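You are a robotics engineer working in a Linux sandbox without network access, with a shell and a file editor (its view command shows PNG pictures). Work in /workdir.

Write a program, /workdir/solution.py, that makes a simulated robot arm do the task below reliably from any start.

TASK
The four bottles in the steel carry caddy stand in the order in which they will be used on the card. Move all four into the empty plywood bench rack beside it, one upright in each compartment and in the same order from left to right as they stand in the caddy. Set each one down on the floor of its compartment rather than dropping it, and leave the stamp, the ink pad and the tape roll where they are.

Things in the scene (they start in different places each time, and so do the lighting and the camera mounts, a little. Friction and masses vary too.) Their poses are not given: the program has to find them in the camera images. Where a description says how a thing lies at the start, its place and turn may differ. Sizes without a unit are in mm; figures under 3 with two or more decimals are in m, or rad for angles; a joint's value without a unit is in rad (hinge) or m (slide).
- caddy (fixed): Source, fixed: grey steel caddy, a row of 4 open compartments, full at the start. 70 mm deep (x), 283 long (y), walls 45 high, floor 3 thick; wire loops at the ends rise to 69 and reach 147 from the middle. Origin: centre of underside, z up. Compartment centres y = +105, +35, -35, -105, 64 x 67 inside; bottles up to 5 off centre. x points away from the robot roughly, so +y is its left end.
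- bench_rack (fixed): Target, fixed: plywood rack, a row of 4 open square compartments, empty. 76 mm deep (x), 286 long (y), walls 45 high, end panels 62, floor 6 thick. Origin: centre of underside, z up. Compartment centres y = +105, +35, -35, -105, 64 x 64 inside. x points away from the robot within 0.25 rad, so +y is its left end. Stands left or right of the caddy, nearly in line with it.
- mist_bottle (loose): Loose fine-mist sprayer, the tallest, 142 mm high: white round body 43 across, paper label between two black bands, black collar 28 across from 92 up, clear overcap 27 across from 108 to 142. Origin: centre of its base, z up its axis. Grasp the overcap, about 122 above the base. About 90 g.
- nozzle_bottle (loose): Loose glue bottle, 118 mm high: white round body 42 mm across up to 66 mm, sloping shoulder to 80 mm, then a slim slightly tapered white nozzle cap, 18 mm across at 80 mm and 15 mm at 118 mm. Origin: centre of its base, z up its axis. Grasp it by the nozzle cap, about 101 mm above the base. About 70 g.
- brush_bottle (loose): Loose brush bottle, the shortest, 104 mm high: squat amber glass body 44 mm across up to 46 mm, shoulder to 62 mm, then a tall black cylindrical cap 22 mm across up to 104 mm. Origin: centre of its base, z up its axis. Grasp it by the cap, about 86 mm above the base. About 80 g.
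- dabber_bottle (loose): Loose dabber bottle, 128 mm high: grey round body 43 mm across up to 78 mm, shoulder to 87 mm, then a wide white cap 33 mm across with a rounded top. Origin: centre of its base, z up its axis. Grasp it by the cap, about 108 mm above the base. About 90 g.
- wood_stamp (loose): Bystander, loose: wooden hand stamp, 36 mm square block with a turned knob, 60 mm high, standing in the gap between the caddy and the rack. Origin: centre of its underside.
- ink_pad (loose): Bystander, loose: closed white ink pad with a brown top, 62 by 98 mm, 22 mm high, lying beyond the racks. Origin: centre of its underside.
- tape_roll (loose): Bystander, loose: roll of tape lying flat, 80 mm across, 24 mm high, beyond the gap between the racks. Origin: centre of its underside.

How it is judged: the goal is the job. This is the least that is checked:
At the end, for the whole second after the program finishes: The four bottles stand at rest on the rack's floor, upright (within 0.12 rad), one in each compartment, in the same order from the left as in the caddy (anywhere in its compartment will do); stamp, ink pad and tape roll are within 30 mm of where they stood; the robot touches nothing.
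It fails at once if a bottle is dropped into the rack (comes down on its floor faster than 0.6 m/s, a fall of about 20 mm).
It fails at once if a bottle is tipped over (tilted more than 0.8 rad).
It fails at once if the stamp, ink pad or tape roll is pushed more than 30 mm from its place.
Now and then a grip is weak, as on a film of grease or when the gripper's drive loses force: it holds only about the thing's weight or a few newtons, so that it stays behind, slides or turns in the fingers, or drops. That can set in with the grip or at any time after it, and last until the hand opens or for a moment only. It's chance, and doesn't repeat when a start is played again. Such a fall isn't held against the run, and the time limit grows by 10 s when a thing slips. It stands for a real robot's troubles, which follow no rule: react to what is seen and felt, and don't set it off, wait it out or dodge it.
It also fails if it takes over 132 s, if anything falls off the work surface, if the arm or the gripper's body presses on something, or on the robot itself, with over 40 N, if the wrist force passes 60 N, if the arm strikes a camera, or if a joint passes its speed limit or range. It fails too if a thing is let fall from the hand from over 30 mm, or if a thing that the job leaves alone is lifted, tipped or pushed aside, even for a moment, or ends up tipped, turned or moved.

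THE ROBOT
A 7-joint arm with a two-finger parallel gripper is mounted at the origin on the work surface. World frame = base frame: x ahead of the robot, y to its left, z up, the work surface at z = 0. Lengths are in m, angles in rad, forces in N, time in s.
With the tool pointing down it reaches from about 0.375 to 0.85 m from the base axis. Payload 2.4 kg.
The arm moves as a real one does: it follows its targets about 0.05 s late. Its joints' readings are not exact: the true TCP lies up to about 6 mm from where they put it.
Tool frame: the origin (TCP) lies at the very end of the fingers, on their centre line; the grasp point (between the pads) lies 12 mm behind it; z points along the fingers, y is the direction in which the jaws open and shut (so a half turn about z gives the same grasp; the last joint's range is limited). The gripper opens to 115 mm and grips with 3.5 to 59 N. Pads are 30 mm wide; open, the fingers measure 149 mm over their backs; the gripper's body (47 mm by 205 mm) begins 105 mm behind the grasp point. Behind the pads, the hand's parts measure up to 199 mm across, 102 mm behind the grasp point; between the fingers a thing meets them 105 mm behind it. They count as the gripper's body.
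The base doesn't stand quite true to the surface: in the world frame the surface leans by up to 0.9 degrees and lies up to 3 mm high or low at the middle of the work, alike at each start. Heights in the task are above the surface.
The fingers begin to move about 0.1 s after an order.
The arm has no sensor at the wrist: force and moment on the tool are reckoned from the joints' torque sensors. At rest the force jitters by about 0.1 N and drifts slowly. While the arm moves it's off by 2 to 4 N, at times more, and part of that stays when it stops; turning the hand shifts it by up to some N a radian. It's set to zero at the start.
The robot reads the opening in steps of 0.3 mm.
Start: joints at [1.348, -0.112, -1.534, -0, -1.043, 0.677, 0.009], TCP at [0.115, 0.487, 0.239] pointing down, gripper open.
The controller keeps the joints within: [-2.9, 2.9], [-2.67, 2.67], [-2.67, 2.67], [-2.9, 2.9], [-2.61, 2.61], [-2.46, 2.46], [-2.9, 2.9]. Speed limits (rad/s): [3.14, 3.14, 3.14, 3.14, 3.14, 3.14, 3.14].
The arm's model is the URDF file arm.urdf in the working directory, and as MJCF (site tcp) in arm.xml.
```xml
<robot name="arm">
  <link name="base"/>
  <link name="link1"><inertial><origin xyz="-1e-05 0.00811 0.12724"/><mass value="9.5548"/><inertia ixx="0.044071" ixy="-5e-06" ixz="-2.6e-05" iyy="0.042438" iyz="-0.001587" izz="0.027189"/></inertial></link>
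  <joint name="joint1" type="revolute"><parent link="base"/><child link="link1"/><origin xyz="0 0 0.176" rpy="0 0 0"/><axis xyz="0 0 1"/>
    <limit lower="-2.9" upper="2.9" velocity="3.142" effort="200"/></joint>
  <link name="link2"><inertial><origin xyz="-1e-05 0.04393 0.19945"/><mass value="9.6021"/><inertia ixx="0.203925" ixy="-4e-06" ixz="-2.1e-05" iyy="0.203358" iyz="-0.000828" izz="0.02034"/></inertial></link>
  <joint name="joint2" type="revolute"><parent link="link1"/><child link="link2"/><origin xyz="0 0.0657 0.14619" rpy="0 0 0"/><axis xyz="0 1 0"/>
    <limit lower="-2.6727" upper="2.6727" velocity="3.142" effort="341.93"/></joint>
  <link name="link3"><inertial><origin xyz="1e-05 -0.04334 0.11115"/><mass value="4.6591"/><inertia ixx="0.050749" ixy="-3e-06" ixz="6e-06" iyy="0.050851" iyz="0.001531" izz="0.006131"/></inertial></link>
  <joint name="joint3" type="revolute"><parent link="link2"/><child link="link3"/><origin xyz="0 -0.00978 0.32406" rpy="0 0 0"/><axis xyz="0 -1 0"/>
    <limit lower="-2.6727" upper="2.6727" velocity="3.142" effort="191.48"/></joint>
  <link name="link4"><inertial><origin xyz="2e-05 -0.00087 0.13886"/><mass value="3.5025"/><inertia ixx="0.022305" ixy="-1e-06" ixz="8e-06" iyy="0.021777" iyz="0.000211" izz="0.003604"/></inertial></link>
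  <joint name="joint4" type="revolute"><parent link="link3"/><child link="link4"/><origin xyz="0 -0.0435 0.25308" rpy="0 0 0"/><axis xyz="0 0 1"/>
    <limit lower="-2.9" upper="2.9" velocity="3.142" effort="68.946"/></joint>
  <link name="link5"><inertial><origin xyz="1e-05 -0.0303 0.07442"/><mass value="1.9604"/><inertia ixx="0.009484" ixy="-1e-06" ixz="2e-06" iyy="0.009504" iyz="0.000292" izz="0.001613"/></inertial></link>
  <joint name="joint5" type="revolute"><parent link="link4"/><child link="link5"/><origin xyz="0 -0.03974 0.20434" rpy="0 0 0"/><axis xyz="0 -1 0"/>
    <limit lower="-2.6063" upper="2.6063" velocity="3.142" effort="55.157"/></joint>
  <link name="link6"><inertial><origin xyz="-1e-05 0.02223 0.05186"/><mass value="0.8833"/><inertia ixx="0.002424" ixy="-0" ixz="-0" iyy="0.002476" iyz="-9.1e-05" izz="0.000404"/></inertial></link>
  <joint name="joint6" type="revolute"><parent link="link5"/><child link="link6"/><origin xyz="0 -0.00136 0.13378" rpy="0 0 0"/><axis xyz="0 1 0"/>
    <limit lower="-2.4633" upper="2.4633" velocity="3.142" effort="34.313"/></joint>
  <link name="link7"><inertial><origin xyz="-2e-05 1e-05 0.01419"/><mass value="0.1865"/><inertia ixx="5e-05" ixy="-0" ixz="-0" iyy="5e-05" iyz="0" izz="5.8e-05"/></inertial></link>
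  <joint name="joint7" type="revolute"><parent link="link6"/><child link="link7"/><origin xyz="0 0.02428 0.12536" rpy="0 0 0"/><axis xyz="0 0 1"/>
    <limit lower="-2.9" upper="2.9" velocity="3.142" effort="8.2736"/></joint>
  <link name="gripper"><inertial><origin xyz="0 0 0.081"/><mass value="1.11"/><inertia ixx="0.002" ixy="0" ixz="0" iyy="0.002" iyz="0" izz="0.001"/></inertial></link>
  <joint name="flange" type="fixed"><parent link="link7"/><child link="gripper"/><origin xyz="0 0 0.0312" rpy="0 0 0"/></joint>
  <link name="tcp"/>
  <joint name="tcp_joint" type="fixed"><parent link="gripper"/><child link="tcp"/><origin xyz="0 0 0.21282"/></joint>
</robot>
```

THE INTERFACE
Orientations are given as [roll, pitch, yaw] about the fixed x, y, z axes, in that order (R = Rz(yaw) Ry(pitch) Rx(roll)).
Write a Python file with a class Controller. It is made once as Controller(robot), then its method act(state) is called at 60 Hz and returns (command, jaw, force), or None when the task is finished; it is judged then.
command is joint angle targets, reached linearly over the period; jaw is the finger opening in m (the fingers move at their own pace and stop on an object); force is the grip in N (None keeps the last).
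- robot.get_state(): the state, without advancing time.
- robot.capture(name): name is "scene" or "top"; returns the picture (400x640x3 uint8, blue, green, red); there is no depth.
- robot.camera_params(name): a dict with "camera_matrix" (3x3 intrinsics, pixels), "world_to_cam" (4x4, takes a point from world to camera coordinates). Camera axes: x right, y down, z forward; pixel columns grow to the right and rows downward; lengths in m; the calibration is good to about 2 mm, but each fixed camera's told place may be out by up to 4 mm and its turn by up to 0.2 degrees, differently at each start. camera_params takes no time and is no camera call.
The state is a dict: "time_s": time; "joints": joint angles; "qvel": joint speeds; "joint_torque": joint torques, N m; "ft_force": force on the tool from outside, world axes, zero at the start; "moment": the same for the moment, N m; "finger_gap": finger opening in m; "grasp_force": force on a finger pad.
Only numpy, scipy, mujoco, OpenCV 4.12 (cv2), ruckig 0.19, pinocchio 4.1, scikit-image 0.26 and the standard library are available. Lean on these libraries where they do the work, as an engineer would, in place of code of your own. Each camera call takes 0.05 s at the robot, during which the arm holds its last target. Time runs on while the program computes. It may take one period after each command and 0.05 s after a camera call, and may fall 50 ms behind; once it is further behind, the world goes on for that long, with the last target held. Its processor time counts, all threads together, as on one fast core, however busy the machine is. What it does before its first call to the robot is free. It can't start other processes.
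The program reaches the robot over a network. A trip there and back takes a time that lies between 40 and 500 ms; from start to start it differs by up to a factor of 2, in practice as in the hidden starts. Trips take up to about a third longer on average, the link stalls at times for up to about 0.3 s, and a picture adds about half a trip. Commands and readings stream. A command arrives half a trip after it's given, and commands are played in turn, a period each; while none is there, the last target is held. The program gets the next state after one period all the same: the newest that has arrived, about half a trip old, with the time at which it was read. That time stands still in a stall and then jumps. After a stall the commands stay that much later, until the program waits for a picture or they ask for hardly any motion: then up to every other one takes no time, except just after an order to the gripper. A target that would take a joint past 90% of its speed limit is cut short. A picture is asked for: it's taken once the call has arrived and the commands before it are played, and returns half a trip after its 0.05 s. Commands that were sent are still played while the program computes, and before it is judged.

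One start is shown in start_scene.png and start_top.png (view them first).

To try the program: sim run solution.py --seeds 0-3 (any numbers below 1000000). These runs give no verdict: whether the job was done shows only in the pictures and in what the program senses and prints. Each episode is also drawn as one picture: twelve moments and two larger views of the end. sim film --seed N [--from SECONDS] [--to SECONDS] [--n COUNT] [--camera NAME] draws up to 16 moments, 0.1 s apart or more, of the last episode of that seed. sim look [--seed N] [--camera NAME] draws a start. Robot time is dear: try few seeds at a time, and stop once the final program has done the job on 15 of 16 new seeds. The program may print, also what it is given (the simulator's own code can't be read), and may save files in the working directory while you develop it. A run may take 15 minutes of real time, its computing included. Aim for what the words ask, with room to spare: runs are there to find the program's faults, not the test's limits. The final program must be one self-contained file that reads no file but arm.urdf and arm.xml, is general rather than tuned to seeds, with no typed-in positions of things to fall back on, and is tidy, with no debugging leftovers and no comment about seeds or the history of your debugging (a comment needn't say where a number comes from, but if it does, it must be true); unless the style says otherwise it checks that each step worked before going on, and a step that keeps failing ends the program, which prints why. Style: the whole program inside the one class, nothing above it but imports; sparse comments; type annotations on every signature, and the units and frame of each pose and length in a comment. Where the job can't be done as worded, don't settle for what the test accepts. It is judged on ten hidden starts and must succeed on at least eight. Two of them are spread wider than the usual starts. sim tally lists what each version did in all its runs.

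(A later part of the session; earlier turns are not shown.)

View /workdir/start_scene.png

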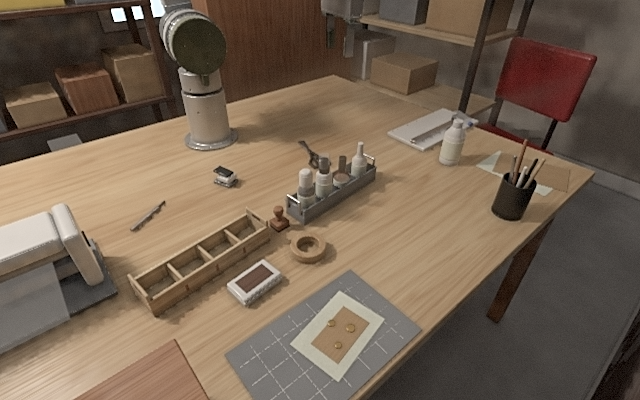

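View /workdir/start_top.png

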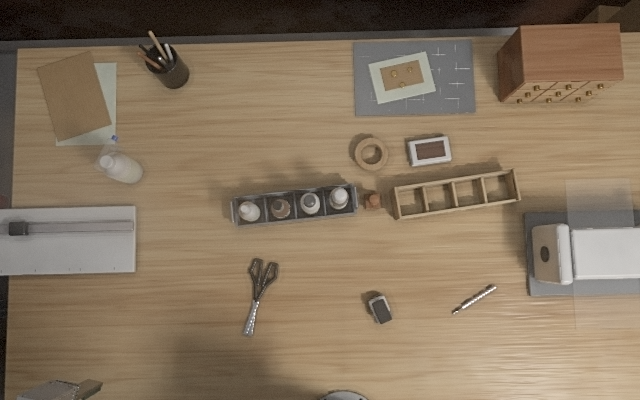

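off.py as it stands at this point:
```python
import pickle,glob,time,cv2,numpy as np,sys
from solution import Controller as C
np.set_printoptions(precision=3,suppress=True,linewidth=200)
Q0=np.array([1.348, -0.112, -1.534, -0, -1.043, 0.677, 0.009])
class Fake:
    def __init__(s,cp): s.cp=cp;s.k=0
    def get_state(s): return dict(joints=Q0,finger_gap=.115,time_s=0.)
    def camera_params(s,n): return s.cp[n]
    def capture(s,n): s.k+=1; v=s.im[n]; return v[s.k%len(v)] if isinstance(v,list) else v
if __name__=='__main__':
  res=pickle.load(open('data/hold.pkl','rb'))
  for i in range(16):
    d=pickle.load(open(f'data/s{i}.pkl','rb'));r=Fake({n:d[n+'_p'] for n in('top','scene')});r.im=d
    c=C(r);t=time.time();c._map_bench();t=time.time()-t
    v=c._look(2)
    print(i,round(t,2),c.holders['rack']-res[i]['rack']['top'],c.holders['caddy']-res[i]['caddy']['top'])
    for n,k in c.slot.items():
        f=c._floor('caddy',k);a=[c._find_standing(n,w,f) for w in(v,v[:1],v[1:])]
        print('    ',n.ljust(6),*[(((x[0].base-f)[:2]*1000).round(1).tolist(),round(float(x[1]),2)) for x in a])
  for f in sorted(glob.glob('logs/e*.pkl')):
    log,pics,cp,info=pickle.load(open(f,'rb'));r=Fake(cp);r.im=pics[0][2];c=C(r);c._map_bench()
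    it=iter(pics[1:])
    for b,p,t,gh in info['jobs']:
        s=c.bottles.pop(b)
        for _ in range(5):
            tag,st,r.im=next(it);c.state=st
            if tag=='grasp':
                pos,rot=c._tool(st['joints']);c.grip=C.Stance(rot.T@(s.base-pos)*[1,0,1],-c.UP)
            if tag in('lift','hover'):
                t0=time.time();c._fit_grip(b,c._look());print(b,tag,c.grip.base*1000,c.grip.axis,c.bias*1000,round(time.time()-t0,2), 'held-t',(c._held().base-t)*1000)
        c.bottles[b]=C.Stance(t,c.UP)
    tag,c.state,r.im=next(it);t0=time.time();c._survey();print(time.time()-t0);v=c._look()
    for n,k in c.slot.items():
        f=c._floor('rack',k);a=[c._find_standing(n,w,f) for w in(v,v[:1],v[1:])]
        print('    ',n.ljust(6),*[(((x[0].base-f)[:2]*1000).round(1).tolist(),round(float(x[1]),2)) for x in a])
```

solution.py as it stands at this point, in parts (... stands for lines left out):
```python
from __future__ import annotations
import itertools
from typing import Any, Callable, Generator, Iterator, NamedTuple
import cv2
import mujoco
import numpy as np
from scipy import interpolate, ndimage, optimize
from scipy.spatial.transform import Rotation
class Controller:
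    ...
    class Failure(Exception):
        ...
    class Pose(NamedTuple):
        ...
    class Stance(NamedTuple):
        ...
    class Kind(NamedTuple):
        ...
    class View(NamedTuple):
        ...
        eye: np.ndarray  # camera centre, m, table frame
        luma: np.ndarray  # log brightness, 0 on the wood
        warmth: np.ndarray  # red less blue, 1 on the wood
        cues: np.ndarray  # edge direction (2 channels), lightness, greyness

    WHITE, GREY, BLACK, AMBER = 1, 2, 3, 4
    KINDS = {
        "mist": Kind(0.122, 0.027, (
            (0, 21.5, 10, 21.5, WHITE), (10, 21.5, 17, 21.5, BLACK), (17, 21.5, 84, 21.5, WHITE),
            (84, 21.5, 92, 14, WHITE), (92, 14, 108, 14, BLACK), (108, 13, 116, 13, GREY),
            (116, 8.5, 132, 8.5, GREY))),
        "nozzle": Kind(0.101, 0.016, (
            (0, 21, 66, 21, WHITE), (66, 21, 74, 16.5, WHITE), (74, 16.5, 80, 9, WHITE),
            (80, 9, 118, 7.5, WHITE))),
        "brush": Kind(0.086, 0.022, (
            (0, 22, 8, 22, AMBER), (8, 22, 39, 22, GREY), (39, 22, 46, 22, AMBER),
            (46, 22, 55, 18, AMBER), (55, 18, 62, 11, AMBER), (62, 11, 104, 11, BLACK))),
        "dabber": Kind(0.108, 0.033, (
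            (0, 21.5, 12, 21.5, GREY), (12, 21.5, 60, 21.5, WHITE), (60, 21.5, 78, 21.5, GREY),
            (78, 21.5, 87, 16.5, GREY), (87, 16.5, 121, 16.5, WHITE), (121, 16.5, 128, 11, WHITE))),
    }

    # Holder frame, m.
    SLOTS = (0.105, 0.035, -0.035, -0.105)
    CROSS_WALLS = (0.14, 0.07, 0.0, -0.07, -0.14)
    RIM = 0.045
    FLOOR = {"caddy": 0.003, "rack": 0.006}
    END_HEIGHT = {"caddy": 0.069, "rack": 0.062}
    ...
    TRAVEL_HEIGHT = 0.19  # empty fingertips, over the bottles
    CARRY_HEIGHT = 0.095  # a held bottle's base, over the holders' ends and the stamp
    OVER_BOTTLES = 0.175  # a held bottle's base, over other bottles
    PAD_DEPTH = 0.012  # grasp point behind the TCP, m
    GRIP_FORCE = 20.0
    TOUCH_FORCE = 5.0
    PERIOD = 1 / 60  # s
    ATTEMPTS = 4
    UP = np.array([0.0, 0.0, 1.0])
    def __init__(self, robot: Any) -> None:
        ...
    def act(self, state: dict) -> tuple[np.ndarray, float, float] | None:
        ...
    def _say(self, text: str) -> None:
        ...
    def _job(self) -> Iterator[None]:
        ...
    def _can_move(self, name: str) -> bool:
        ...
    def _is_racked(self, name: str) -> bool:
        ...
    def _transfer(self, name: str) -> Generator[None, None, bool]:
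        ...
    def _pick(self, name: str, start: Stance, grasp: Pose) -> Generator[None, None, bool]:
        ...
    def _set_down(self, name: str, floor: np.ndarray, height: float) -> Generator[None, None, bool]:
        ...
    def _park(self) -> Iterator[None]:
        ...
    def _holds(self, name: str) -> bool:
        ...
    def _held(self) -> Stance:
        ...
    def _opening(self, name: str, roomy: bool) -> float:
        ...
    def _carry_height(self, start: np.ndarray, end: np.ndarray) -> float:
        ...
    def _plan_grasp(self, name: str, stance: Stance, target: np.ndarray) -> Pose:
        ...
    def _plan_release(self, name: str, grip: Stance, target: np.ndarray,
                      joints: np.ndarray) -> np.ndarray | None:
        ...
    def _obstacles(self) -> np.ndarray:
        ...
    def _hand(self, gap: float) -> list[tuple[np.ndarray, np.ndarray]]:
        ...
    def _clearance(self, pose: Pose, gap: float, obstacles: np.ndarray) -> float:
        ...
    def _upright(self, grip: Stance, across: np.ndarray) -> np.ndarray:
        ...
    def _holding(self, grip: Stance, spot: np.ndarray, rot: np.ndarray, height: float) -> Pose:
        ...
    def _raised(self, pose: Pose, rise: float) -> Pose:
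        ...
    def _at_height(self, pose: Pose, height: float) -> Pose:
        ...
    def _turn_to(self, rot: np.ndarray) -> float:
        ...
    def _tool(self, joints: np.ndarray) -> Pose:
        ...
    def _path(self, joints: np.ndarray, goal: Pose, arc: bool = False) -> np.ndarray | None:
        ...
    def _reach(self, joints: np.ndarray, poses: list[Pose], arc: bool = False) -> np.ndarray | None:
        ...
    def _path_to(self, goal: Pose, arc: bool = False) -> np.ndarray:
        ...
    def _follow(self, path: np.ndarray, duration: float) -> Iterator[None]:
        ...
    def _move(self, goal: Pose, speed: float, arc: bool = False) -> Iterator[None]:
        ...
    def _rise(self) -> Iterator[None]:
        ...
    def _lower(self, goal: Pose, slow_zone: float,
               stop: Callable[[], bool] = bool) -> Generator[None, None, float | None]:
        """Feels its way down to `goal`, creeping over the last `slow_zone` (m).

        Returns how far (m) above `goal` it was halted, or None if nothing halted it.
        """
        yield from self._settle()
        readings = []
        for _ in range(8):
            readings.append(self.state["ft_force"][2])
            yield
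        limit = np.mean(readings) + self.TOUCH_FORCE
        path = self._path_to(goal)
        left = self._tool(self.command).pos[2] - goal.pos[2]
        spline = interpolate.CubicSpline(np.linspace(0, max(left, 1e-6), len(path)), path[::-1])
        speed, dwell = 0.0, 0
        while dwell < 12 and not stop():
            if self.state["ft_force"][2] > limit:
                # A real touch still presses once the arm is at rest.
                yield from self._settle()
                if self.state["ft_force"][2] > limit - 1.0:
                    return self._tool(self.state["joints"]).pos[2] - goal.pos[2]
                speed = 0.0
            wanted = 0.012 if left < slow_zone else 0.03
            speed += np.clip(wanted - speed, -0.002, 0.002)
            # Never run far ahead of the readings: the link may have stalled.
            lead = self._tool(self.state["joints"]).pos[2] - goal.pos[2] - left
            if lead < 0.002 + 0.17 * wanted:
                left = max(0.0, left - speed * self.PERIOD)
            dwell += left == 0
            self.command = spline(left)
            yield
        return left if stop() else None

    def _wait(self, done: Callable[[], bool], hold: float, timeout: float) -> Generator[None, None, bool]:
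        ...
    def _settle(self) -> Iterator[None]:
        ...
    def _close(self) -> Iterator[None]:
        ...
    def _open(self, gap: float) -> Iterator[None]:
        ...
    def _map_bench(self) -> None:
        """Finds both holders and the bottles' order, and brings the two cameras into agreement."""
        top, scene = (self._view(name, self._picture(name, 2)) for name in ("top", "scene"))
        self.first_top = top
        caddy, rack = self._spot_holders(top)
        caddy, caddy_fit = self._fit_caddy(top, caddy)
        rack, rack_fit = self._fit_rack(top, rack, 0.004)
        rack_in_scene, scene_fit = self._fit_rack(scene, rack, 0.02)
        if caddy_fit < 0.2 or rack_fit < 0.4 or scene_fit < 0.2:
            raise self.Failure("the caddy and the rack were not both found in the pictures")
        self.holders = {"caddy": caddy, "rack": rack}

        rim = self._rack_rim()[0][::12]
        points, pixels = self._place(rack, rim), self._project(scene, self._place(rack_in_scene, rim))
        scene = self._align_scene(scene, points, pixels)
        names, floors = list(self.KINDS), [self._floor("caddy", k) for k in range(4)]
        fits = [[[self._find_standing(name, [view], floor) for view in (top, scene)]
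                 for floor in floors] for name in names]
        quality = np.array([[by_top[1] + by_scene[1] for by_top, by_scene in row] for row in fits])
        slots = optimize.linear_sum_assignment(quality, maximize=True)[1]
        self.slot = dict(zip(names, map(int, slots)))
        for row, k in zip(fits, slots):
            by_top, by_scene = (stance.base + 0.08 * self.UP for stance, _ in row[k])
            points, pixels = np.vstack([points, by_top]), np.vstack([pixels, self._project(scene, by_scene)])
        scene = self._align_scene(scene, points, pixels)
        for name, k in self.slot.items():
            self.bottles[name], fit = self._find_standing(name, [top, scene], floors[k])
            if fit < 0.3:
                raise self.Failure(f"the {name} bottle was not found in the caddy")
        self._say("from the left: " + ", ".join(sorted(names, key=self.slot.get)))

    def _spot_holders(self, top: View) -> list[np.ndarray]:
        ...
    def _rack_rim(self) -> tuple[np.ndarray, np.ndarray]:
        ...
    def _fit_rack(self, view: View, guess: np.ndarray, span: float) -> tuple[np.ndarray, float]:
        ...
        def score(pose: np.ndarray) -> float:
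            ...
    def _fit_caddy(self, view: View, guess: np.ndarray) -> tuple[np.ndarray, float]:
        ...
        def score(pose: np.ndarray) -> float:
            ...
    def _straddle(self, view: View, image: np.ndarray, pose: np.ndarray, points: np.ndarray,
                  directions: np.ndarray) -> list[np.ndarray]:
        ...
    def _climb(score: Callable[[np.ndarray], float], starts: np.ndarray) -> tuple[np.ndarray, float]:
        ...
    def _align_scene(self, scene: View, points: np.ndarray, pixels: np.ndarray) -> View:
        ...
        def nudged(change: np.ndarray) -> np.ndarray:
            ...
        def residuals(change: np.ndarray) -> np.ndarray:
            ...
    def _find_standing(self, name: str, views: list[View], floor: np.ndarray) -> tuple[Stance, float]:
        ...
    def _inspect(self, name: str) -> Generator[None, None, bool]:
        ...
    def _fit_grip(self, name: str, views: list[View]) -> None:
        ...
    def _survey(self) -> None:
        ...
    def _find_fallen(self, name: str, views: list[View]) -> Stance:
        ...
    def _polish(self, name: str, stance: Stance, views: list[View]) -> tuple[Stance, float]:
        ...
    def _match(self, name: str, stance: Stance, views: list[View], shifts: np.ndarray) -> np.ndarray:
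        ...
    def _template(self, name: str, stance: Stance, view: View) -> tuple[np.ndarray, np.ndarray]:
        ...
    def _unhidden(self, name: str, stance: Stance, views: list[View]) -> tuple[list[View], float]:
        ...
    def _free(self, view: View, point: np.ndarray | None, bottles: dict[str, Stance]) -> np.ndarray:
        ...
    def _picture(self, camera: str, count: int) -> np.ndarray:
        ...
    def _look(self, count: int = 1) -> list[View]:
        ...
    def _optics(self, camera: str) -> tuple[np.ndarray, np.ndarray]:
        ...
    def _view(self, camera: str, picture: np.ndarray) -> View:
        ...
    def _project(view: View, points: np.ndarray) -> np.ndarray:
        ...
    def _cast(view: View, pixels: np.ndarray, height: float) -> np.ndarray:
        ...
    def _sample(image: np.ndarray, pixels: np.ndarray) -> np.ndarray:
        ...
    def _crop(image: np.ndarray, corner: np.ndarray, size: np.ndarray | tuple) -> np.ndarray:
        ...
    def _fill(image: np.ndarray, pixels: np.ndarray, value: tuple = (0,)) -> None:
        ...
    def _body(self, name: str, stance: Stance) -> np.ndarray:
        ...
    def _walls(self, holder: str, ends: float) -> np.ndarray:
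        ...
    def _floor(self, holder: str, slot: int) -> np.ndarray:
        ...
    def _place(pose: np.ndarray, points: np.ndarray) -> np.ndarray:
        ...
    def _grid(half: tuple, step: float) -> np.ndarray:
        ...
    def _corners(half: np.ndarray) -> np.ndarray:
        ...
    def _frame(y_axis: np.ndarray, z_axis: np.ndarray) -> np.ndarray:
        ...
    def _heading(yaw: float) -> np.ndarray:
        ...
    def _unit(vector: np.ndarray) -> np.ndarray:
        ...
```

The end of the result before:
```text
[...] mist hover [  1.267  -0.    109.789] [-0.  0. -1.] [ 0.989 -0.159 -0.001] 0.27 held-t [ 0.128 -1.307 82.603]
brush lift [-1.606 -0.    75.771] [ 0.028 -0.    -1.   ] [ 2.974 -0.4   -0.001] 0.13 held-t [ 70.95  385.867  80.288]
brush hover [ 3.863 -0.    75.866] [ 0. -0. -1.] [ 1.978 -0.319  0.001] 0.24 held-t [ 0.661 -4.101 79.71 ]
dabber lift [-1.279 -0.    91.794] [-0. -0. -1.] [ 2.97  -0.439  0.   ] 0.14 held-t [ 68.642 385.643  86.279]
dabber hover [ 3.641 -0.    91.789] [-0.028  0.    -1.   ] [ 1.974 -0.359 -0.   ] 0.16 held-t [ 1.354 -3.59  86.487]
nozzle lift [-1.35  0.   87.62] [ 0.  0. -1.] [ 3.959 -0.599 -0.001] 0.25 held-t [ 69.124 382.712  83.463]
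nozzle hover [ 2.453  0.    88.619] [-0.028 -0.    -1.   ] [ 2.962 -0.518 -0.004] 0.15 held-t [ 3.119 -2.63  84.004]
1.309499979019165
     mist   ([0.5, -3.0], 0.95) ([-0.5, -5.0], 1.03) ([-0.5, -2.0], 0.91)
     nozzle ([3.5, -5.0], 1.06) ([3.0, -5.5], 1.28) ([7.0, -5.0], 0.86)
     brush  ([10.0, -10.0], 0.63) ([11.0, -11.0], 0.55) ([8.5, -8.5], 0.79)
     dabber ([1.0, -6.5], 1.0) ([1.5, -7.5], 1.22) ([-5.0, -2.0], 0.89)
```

```bash
cd /workdir; cat > ov.py <<'E'
from off import *
def crop(c,im,view,name,st,S=6,w=30,h=38,draw=True):
    u,v=c._project(view,st.base+.06*st.axis).astype(int)
    a=cv2.resize(c._crop(np.uint8(im),np.array([u-w,v-h],float),(2*w,2*h)),None,fx=S,fy=S,interpolation=cv2.INTER_CUBIC)
    if draw:
        lab=np.zeros(a.shape[:2],np.uint8);L=list(zip(c._project(view,c._body(name,st)),c.KINDS[name].profile))
        if (view.eye-st.base)@st.axis<.06:L.reverse()
        for o,b in L:c._fill(lab,(o-[u-w,v-h]+.5)*S-.5,(b[4],))
        a[(lab!=np.roll(lab,1,0))|(lab!=np.roll(lab,1,1))]=(0,0,255)
    return a
if __name__=='__main__':
    rows=[]
    for f in sorted(glob.glob('logs/e*.pkl')):
        log,pics,cp,info=pickle.load(open(f,'rb'));r=Fake(cp);r.im=pics[0][2];c=C(r);c._map_bench();it=iter(pics[1:]);row=[]
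        for b,p,t,gh in info['jobs']:
            s=c.bottles.pop(b)
            for _ in range(5):
                tag,st,r.im=next(it);c.state=st
                if tag=='grasp':
                    pos,rot=c._tool(st['joints']);c.grip=C.Stance(rot.T@(s.base-pos)*[1,0,1],-c.UP)
                if tag in('lift','hover'):
                    v=c._look();c._fit_grip(b,v)
                    if tag==('lift' if c.holders['rack'][1]>0 else 'hover'): row+=[crop(c,r.im['scene'],v[1],b,c._held(),w=19,draw=k) for k in(0,1)]
            c.bottles[b]=C.Stance(t,c.UP)
        rows.append(np.hstack(row));tag,c.state,r.im=next(it);c._survey();v=c._look()
        rows.append(np.hstack([crop(c,r.im[n],v[k],b,c.bottles[b],w=19) for b in c.bottles for k,n in enumerate(('top','scene'))]))
    cv2.imwrite('pics/a.png',np.vstack(rows))
E
python ov.py
```

View /workdir/pics/a.png

```text
[  0.0 s] from the left: nozzle, dabber, mist, brush
[  0.0 s] from the left: nozzle, dabber, brush, mist
```

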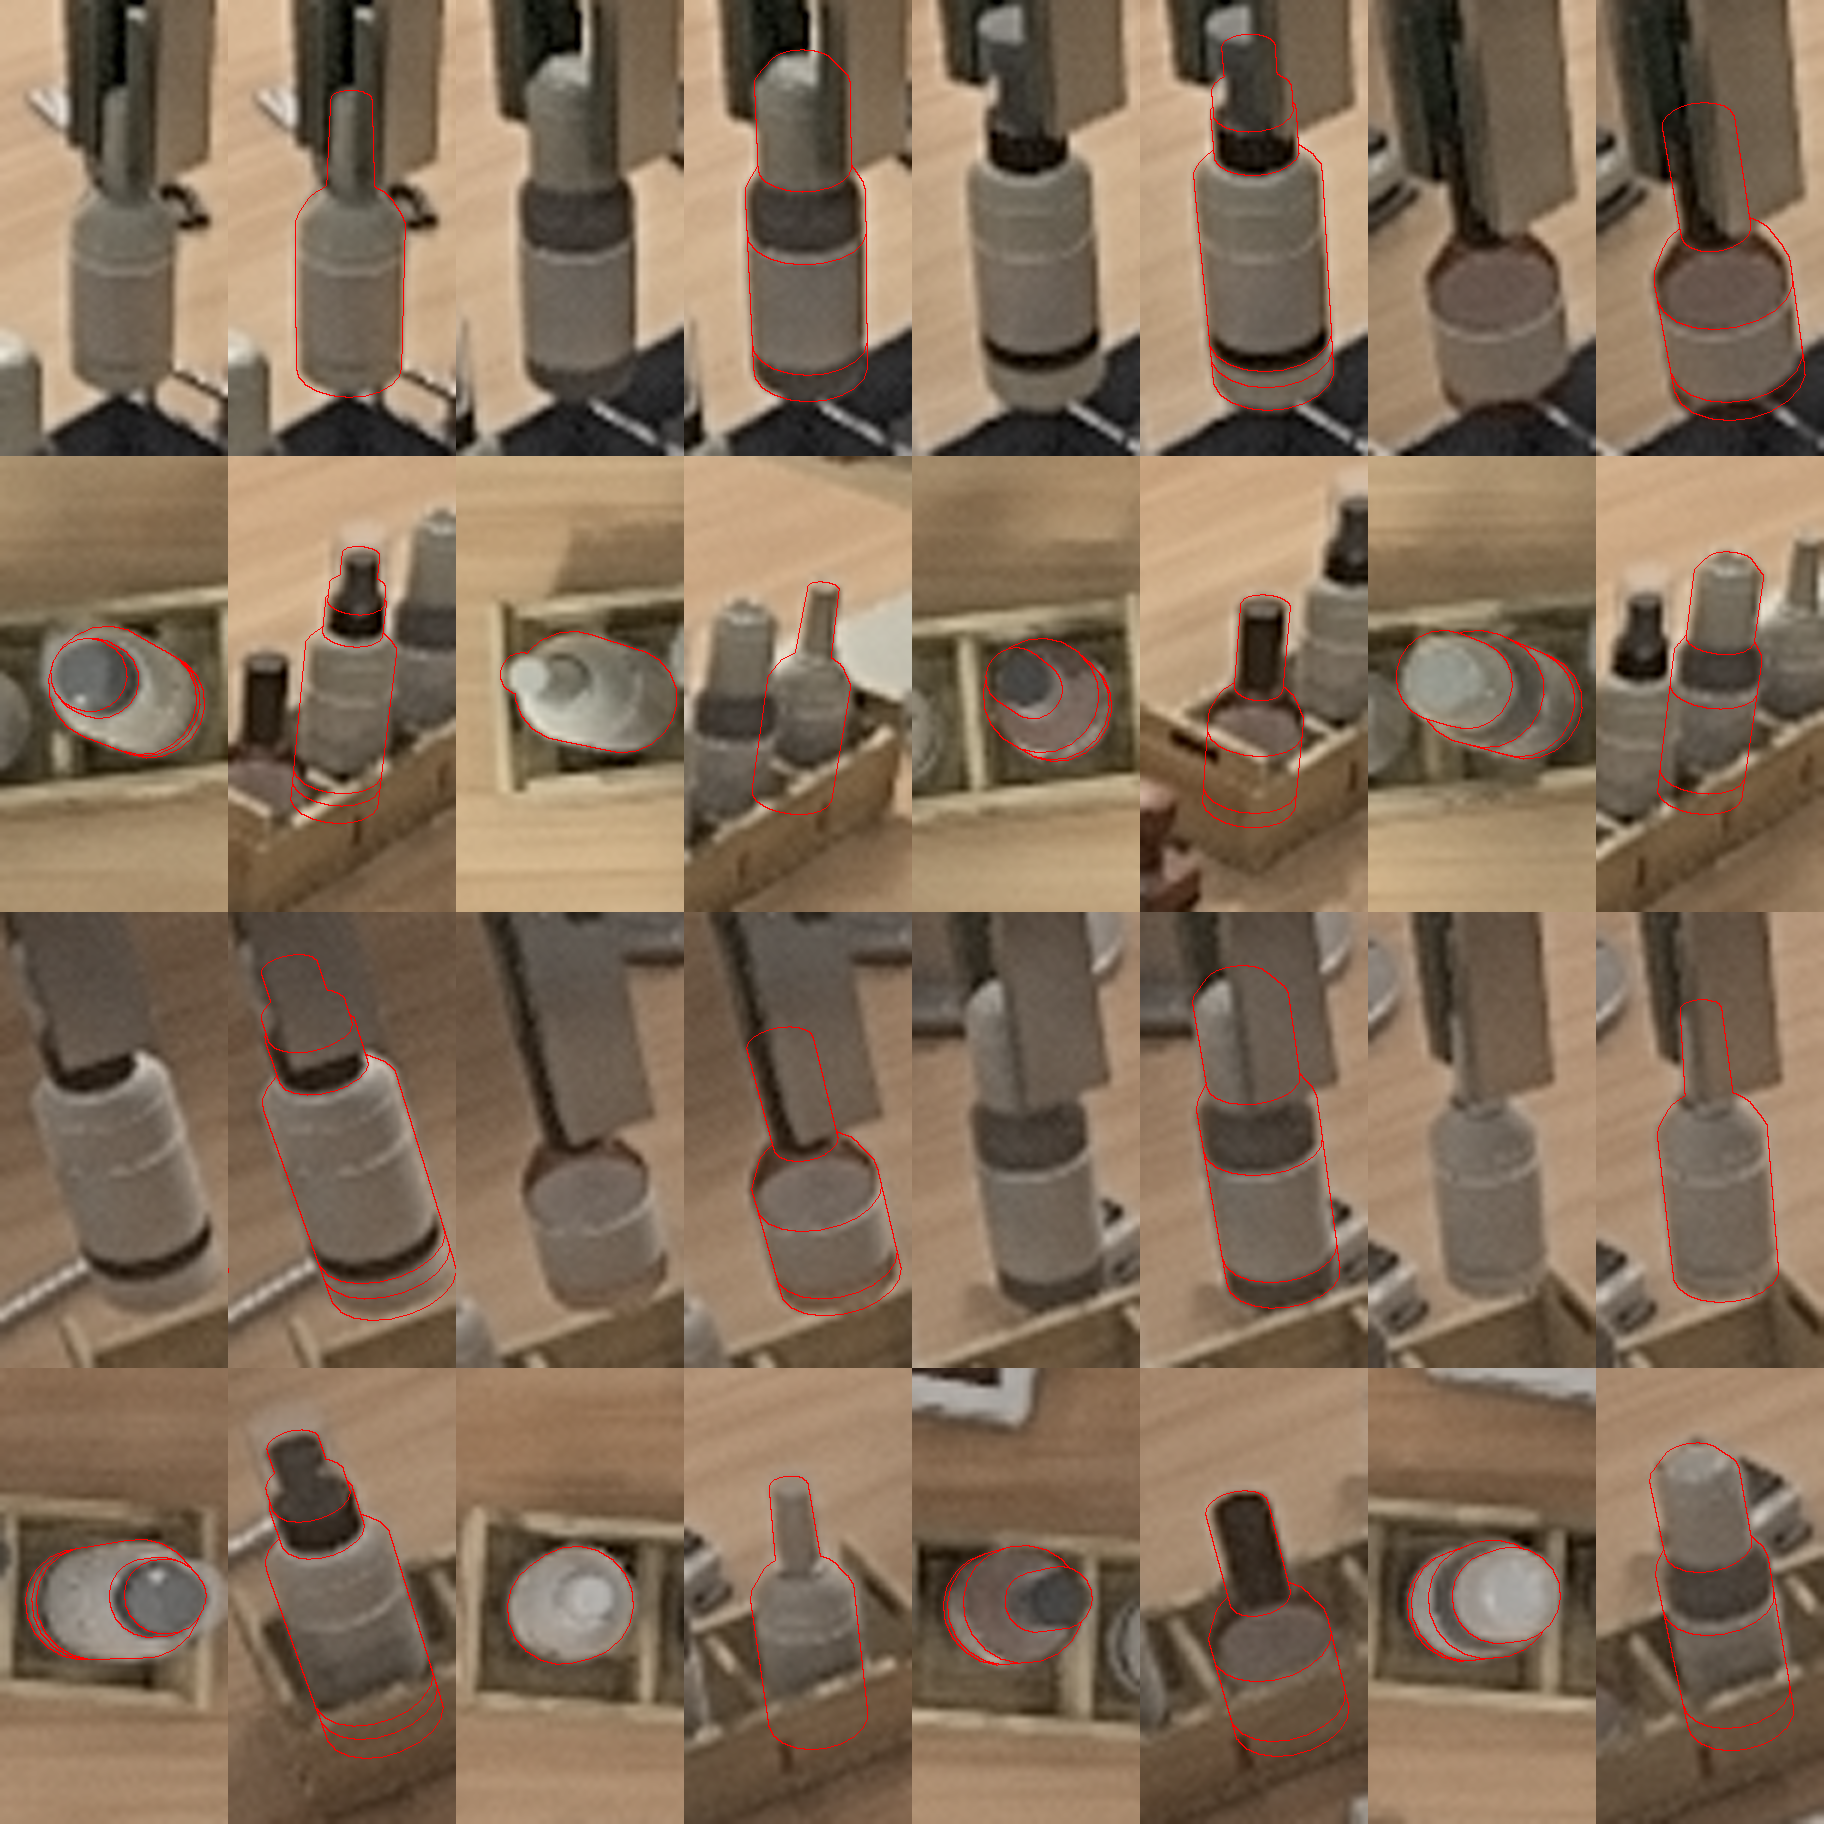

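```bash
cd /workdir; cat > ed.py <<'E'
def rep(a,b,f='solution.py'):
    s=open(f).read();assert s.count(a)==1,(s.count(a),a);open(f,'w').write(s.replace(a,b))
def between(a,b,new,f='solution.py'):
    s=open(f).read();i=s.index(a);j=s.index(b,i);open(f,'w').write(s[:i]+new+s[j:])
E
python - <<'E'
from ed import *
between('        "mist": Kind(','    }\n','''        "mist": Kind(0.122, 0.027, (
            (0, 21.5, 15, 21.5, WHITE), (15, 21.5, 21, 21.5, BLACK), (21, 21.5, 84, 21.5, WHITE),
            (84, 21.5, 92, 14, WHITE), (92, 14, 108, 14, BLACK), (108, 12, 114, 12, GREY),
            (114, 8, 131, 8, GREY))),
        "nozzle": Kind(0.101, 0.016, (
            (0, 21, 56, 21, GREY), (56, 21, 66, 21, WHITE), (66, 21, 74, 16, WHITE),
            (74, 16, 80, 9, WHITE), (80, 9, 118, 7.5, WHITE))),
        # The label is drawn after the shoulder because it shows through the glass.
        "brush": Kind(0.086, 0.022, (
            (0, 22, 46, 22, AMBER), (46, 22, 55, 18, AMBER), (55, 18, 62, 11, AMBER),
            (6, 22, 39, 22, WHITE), (39, 21, 39, 21, GREY), (62, 11, 104, 11, BLACK))),
        "dabber": Kind(0.108, 0.033, (
            (0, 21.5, 12, 21.5, GREY), (12, 21.5, 62, 21.5, WHITE), (62, 21.5, 78, 21.5, GREY),
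            (78, 21.5, 87, 16.5, GREY), (87, 16.5, 119, 16.5, WHITE), (119, 16.5, 128, 9, WHITE))),
''')
rep('''        rack, rack_fit = self._fit_rack(top, rack, 0.004)
''','''        # The compartments look alike, so the rough pose may be out by whole compartments.
        guesses = [np.r_[self._place(rack, np.array([0, y, 0]))[:2], rack[2]] for y in self.CROSS_WALLS]
        rack, rack_fit = max((self._fit_rack(top, guess, 0.008) for guess in guesses), key=lambda fit: fit[1])
''')
rep('''                    return self._tool(self.state["joints"]).pos[2] - goal.pos[2]
''','''                    short = self._tool(self.state["joints"]).pos[2] - goal.pos[2]
                    yield from self._move(self._raised(goal, short + 0.0003), speed=0.02)
                    return short
''')
E
sed -i 's/^  res=pickle/  E={n:[] for n in C.KINDS};res=pickle/; s/^        print(.    .,n.ljust(6),\*\[(((x\[0\].base-f)\[:2\]\*1000).round(1).tolist(),round(float(x\[1\]),2)) for x in a\])$/        E[n].append(np.r_[(a[2][0].base-a[1][0].base)[:2]*1000,[x[1] for x in a]])/' off.py
cat >> off.py <<'E'
  for n in E: e=np.array(E[n]);print(n,np.median(e,0),e.std(0),e.min(0))
E
OMP_NUM_THREADS=1 OPENBLAS_NUM_THREADS=1 python off.py | grep -v left
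cat > devtail.py <<'E'

import pickle, time, os
Base = Controller
class Controller(Base):
    FAULT = None
    def __init__(s, robot):
        s.trace=[]; s.pics=[]; s.notes=[]
        s.cp={n:robot.camera_params(n) for n in ("top","scene")}
        super().__init__(robot)
    def _picture(s, cam, count):
        im=super()._picture(cam,count)
        s.pics.append((cam,np.uint8(im+.5),s.state,dict(s.bottles),s.grip,s.bias.copy())); return im
    def _fit_grip(s,name,views):
        g=s.grip; super()._fit_grip(name,views)
        s._say(f"   {name} grip d={(1000*(s.grip.base-g.base)).round(1)} ang={s.grip.axis[0]:.2f} bias={(1000*s.bias[:2]).round(1)} F={s.state['grasp_force']:.0f}")
    def _lower(s,goal,slow_zone,stop=bool):
        r=yield from super()._lower(goal,slow_zone,stop)
        if r is not None or s.grip is not None: s._say(f"   short={r if r is None else round(1000*r,1)} fz={s.state['ft_force'][2]:.1f}")
        return r
    def _survey(s):
        try: super()._survey()
        finally: s._say("   survey "+str({n:(1000*(b.base-s._floor('rack',s.slot[n]))).round().tolist() for n,b in s.bottles.items()}))
    def act(s,state):
        r=super().act(state)
        s.trace.append((state,s.command.copy(),s.jaw,s.grip is not None))
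        if r is not None and s.FAULT: r=s.FAULT(r)
        if r is None:
            key=round(s.cp['top']['world_to_cam'][0,3]*1e7)
            f=f"/workdir/logs/r{time.time_ns()//10**6%10**9}_{key}.pkl"
            pk=[(c,i,st,{n:tuple(b) for n,b in bs.items()},None if g is None else tuple(g),bi) for c,i,st,bs,g,bi in s.pics]
            pickle.dump((s.trace,pk,s.cp,s.cameras,s.holders,s.slot),open(f,'wb')); print(f)
        return r
E
cat solution.py devtail.py > dev.py; time sim run dev.py --seeds 2-5
```

```text
0 1.28 [0. 0. 0.] [0.002 0.    0.001]
1 1.31 [0. 0. 0.] [0.005 0.002 0.025]
2 1.49 [ 0.  0. -0.] [0.001 0.    0.   ]
3 1.84 [0. 0. 0.] [ 0.001 -0.002 -0.003]
4 1.8 [ 0. -0.  0.] [ 0.001 -0.     0.004]
5 1.75 [0. 0. 0.] [ 0.002  0.001 -0.002]
6 1.82 [ 0.  0. -0.] [ 0.003 -0.002 -0.001]
7 1.78 [ 0. -0. -0.] [ 0.    -0.001  0.002]
8 1.82 [-0. -0.  0.] [ 0.002 -0.002  0.01 ]
9 1.74 [-0.  0. -0.] [ 0.003  0.001 -0.   ]
10 1.36 [0. 0. 0.] [ 0.003 -0.003 -0.084]
11 1.33 [ 0.  0. -0.] [0.003 0.    0.001]
12 1.32 [ 0. -0. -0.] [ 0.     0.002 -0.009]
13 1.29 [-0.  0.  0.] [-0.009 -0.001  0.003]
14 2.06 [ 0.  0. -0.] [ 0.001  0.001 -0.001]
15 1.89 [0. 0. 0.] [ 0.001 -0.003 -0.004]
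nozzle lift [ 0.171 -0.    89.718] [-0.  0. -1.] [ 0.994  0.105 -0.001] 0.1 held-t [  49.936 -374.542   81.177]
nozzle hover [-5.772 -0.    89.554] [ 0.058 -0.    -0.998] [ 0.994  0.105 -0.001] 0.17 held-t [ 0.472  5.109 81.775]
dabber lift [-1.368 -0.    94.78 ] [-0.  0. -1.] [ 0.994  0.105 -0.001] 0.11 held-t [  55.516 -372.287   83.277]
dabber hover [-3.368 -0.    92.78 ] [-0. -0. -1.] [ 1.99   0.195 -0.   ] 0.17 held-t [ 2.041  2.378 85.583]
mist lift [ -0.565  -0.    108.778] [-0.  0. -1.] [ 1.99   0.195 -0.   ] 0.11 held-t [  59.691 -373.503   83.272]
mist hover [ -4.962  -0.    107.714] [ 0.028  0.    -1.   ] [ 2.986  0.284 -0.   ] 0.1 held-t [ 2.279  4.989 84.525]
brush lift [-1.798 -0.    72.637] [-0.  0. -1.] [1.992 0.179 0.   ] 0.18 held-t [  61.46  -371.539   83.285]
brush hover [-3.798 -0.    72.637] [-0.  0. -1.] [3.984 0.358 0.001] 0.1 held-t [ 3.44   3.824 83.503]
1.018172264099121
mist lift [ -3.733   0.    109.789] [-0.  0. -1.] [ 0. -0. -0.] 0.14 held-t [ 62.419 383.627  82.249]
mist hover [  0.267   0.    108.789] [-0.  0. -1.] [ 0. -0. -0.] 0.27 held-t [-0.779 -0.151 83.604]
brush lift [-1.507 -0.    75.773] [ 0.028 -0.    -1.   ] [ 1.985 -0.241 -0.   ] 0.15 held-t [ 69.949 385.928  80.287]
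brush hover [ 3.962 -0.    75.865] [ 0. -0. -1.] [ 1.985 -0.241 -0.   ] 0.29 held-t [ 0.661 -4.122 79.709]
dabber lift [-1.705 -0.    94.793] [-0. -0. -1.] [ 1.985 -0.241 -0.   ] 0.16 held-t [ 67.708 386.262  83.279]
dabber hover [ 3.3   -0.    93.798] [-0.028  0.    -1.   ] [-0.008 -0.08  -0.002] 0.15 held-t [-0.598 -2.972 84.475]
nozzle lift [-1.258 -0.    88.619] [ 0.  0. -1.] [ 2.97  -0.44  -0.004] 0.24 held-t [ 68.124 382.78   82.463]
nozzle hover [ 2.573 -0.    88.614] [-0.028 -0.    -1.   ] [ 2.97  -0.44  -0.004] 0.14 held-t [ 3.117 -2.671 84.009]
1.3236756324768066
mist [0.    1.    0.966 1.022 0.931] [1.    1.152 0.061 0.085 0.086] [-2.    -2.5    0.854  0.829  0.745]
nozzle [ 2.25  -1.5    1.089  1.208  1.005] [1.701 2.001 0.044 0.072 0.081] [ 0.5   -6.     1.025  1.045  0.911]
brush [-0.25   0.     0.694  0.649  0.785] [1.286 1.599 0.082 0.099 0.075] [-4.    -5.     0.579  0.449  0.671]
dabber [-3.     3.25   1.05   1.186  0.972] [0.796 1.72  0.055 0.079 0.113] [-5.5    1.     0.964  0.968  0.778]
seed 2: ran (61.3 s, 1.97 s of it while the program computed)
  peaks (forces smoothed over 0.04 s; joint_speed as a share of its limit): {'wrist_N': 15.73, 'joint_speed': 0.51}
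  printed:
    [  0.0 s] from the left: dabber, brush, mist, nozzle
    [  7.3 s]    nozzle grip d=[-3.8 -0.   1. ] ang=0.03 bias=[ 5.  -0.5] F=20
    [  9.4 s]    nozzle grip d=[ 2.9 -0.   0.1] ang=-0.00 bias=[ 4.  -0.3] F=20
    [ 14.2 s]    short=8.3 fz=9.5
    [ 15.4 s] nozzle: set down 3 mm off centre
    [ 21.2 s]    mist grip d=[-1.  0. -0.] ang=0.00 bias=[ 5.  -0.4] F=20
    [ 23.4 s]    mist grip d=[ 3.4 -0.  -1. ] ang=-0.03 bias=[ 4.  -0.3] F=20
    [ 27.7 s]    short=11.1 fz=8.8
    [ 28.8 s] mist: set down 1 mm off centre
    [ 34.6 s]    brush grip d=[-2.4 -0.   2. ] ang=0.03 bias=[ 5.  -0.4] F=20
    [ 36.8 s]    brush grip d=[ 3.3 -0.   5.1] ang=-0.00 bias=[ 5.  -0.4] F=20
    [ 41.3 s]    short=8.6 fz=10.3
    [ 42.6 s] brush: set down 9 mm off centre
    [ 48.2 s]    dabber grip d=[-1.  0. -1.] ang=-0.00 bias=[ 6.  -0.5] F=20
    [ 50.7 s]    dabber grip d=[ 4. -0. -1.] ang=-0.03 bias=[ 6.  -0.5] F=20
    [ 54.7 s]    short=12.0 fz=7.3
    [ 55.9 s] dabber: set down 3 mm off centre
    [ 58.8 s]    survey {'mist': [0.0, -2.0, 0.0], 'nozzle': [2.0, -3.0, 0.0], 'brush': [5.0, -7.0, 0.0], 'dabber': [1.0, -1.0, 0.0]}
    [ 58.8 s] done: all four bottles stand in the rack in order
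    /workdir/logs/r222648336_118270.pkl
seed 3: ran (59.83 s, 1.77 s of it while the program computed)
  peaks (forces smoothed over 0.04 s; joint_speed as a share of its limit): {'wrist_N': 11.06, 'joint_speed': 0.51}
  printed:
    [  0.0 s] from the left: nozzle, brush, mist, dabber
    [  7.4 s]    nozzle grip d=[-1. -0.  0.] ang=-0.00 bias=[2. 0.] F=20
    [  9.6 s]    nozzle grip d=[-5.9 -0.  -0.2] ang=0.06 bias=[3. 0.] F=20
    [ 13.8 s]    short=13.7 fz=6.7
    [ 14.9 s] nozzle: set down 2 mm off centre
    [ 20.8 s]    brush grip d=[-0.  0. -0.] ang=-0.00 bias=[4. 0.] F=20
    [ 23.0 s]    brush grip d=[-4.4  0.  -0. ] ang=0.03 bias=[ 6. -0.] F=20
    [ 27.2 s]    short=13.5 fz=9.7
    [ 28.6 s] brush: set down 1 mm off centre
    [ 34.2 s]    mist grip d=[-2.4  0.  -1. ] ang=0.03 bias=[ 5.  -0.1] F=20
    [ 36.5 s]    mist grip d=[-5.   0.  -0.1] ang=0.03 bias=[ 6.  -0.1] F=20
    [ 40.6 s]    short=14.7 fz=9.5
    [ 41.7 s] mist: set down 1 mm off centre
    [ 47.3 s]    dabber grip d=[-1. -0. -3.] ang=0.00 bias=[ 6.  -0.1] F=20
    [ 49.8 s]    dabber grip d=[-4.   0.  -0.1] ang=0.03 bias=[ 8.  -0.2] F=20
    [ 53.5 s]    short=16.6 fz=5.0
    [ 54.7 s] dabber: set down 8 mm off centre
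    [ 57.2 s]    survey {'mist': [1.0, -3.0, 0.0], 'nozzle': [-1.0, -2.0, 0.0], 'brush': [1.0, 1.0, 0.0], 'dabber': [-1.0, 1.0, 0.0]}
    [ 57.2 s] done: all four bottles stand in the rack in order
    /workdir/logs/r222644546_341588.pkl
seed 4: ran (59.59 s, 1.77 s of it while the program computed)
  peaks (forces smoothed over 0.04 s; joint_speed as a share of its limit): {'wrist_N': 21.28, 'joint_speed': 0.51}
  printed:
    [  0.0 s] from the left: mist, brush, dabber, nozzle
    [  7.2 s]    mist grip d=[-1. -0. -1.] ang=-0.00 bias=[ 0. -0.] F=20
    [  9.3 s]    mist grip d=[-7.1 -0.  -1.3] ang=0.06 bias=[ 2.  -0.3] F=20
    [ 14.0 s]    short=16.4 fz=11.4
    [ 15.0 s] mist: set down 5 mm off centre
    [ 20.6 s]    brush grip d=[-0. -0.  1.] ang=0.00 bias=[ 3.  -0.4] F=20
    [ 22.7 s]    brush grip d=[-3.4 -0.  -0. ] ang=0.03 bias=[ 3.  -0.4] F=20
    [ 27.0 s]    short=13.1 fz=9.4
    [ 28.3 s] brush: set down 0 mm off centre
    [ 33.7 s]    dabber grip d=[-1. -0. -1.] ang=0.00 bias=[ 3.  -0.4] F=20
    [ 36.0 s]    dabber grip d=[-6.  -0.  -0.1] ang=0.03 bias=[ 4.  -0.6] F=20
    [ 40.1 s]    short=14.9 fz=9.5
    [ 41.2 s] dabber: set down 2 mm off centre
    [ 46.8 s]    nozzle grip d=[-1. -0.  0.] ang=-0.00 bias=[ 3.  -0.5] F=20
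    [ 49.4 s]    nozzle grip d=[-9.4 -0.   0.5] ang=0.09 bias=[ 3.9 -0.6] F=20
    [ 53.3 s]    short=14.0 fz=7.5
    [ 54.5 s] nozzle: set down 6 mm off centre
    [ 57.1 s]    survey {'mist': [-3.0, -4.0, 0.0], 'nozzle': [0.0, -6.0, 0.0], 'brush': [0.0, 0.0, 0.0], 'dabber': [-1.0, -1.0, 0.0]}
    [ 57.1 s] done: all four bottles stand in the rack in order
    /workdir/logs/r222648411_307418.pkl
seed 5: ran (60.31 s, 1.51 s of it while the program computed)
  peaks (forces smoothed over 0.04 s; joint_speed as a share of its limit): {'wrist_N': 20.47, 'joint_speed': 0.5}
  printed:
    [  0.0 s] from the left: nozzle, brush, mist, dabber
    [  6.6 s]    dabber grip d=[-1. -0. -1.] ang=0.00 bias=[ 1.  -0.1] F=20
    [  8.9 s]    dabber grip d=[ 4.  0. -3.] ang=0.00 bias=[ 1.  -0.1] F=20
    [ 13.0 s]    short=14.2 fz=10.9
    [ 14.2 s] dabber: set down 3 mm off centre
    [ 19.9 s]    mist grip d=[-1. -0. -1.] ang=-0.00 bias=[ 2.  -0.1] F=20
    [ 22.0 s]    mist grip d=[ 2. -0. -0.] ang=-0.00 bias=[1. 0.] F=20
    [ 26.1 s]    short=11.3 fz=8.9
    [ 27.2 s] mist: set down 2 mm off centre
    [ 32.9 s]    brush grip d=[ 1. -0.  0.] ang=0.00 bias=[ 4.  -0.2] F=20
    [ 35.3 s]    brush grip d=[1. 0. 0.] ang=0.00 bias=[ 4.  -0.2] F=20
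    [ 40.0 s]    short=10.2 fz=11.9
    [ 41.3 s] brush: set down 0 mm off centre
    [ 46.9 s]    nozzle grip d=[-1.  0.  0.] ang=-0.00 bias=[ 4.  -0.2] F=20
    [ 49.2 s]    nozzle grip d=[ 1. -0. -0.] ang=-0.00 bias=[ 3. -0.] F=20
    [ 53.6 s]    short=10.5 fz=10.8
    [ 55.0 s] nozzle: set down 5 mm off centre
    [ 57.8 s]    survey {'mist': [-1.0, -2.0, 0.0], 'nozzle': [1.0, -2.0, 0.0], 'brush': [1.0, -1.0, 0.0], 'dabber': [-2.0, 0.0, 0.0]}
    [ 57.8 s] done: all four bottles stand in the rack in order
    /workdir/logs/r222647459_307652.pkl
seed 2 drawn, picture: /workdir/pics/film_23_2.png
seed 3 drawn, picture: /workdir/pics/film_23_3.png
seed 4 drawn, picture: /workdir/pics/film_23_4.png
seed 5 drawn, picture: /workdir/pics/film_23_5.png
4 run

real	1m53.483s
user	0m0.046s
sys	0m0.013s
```

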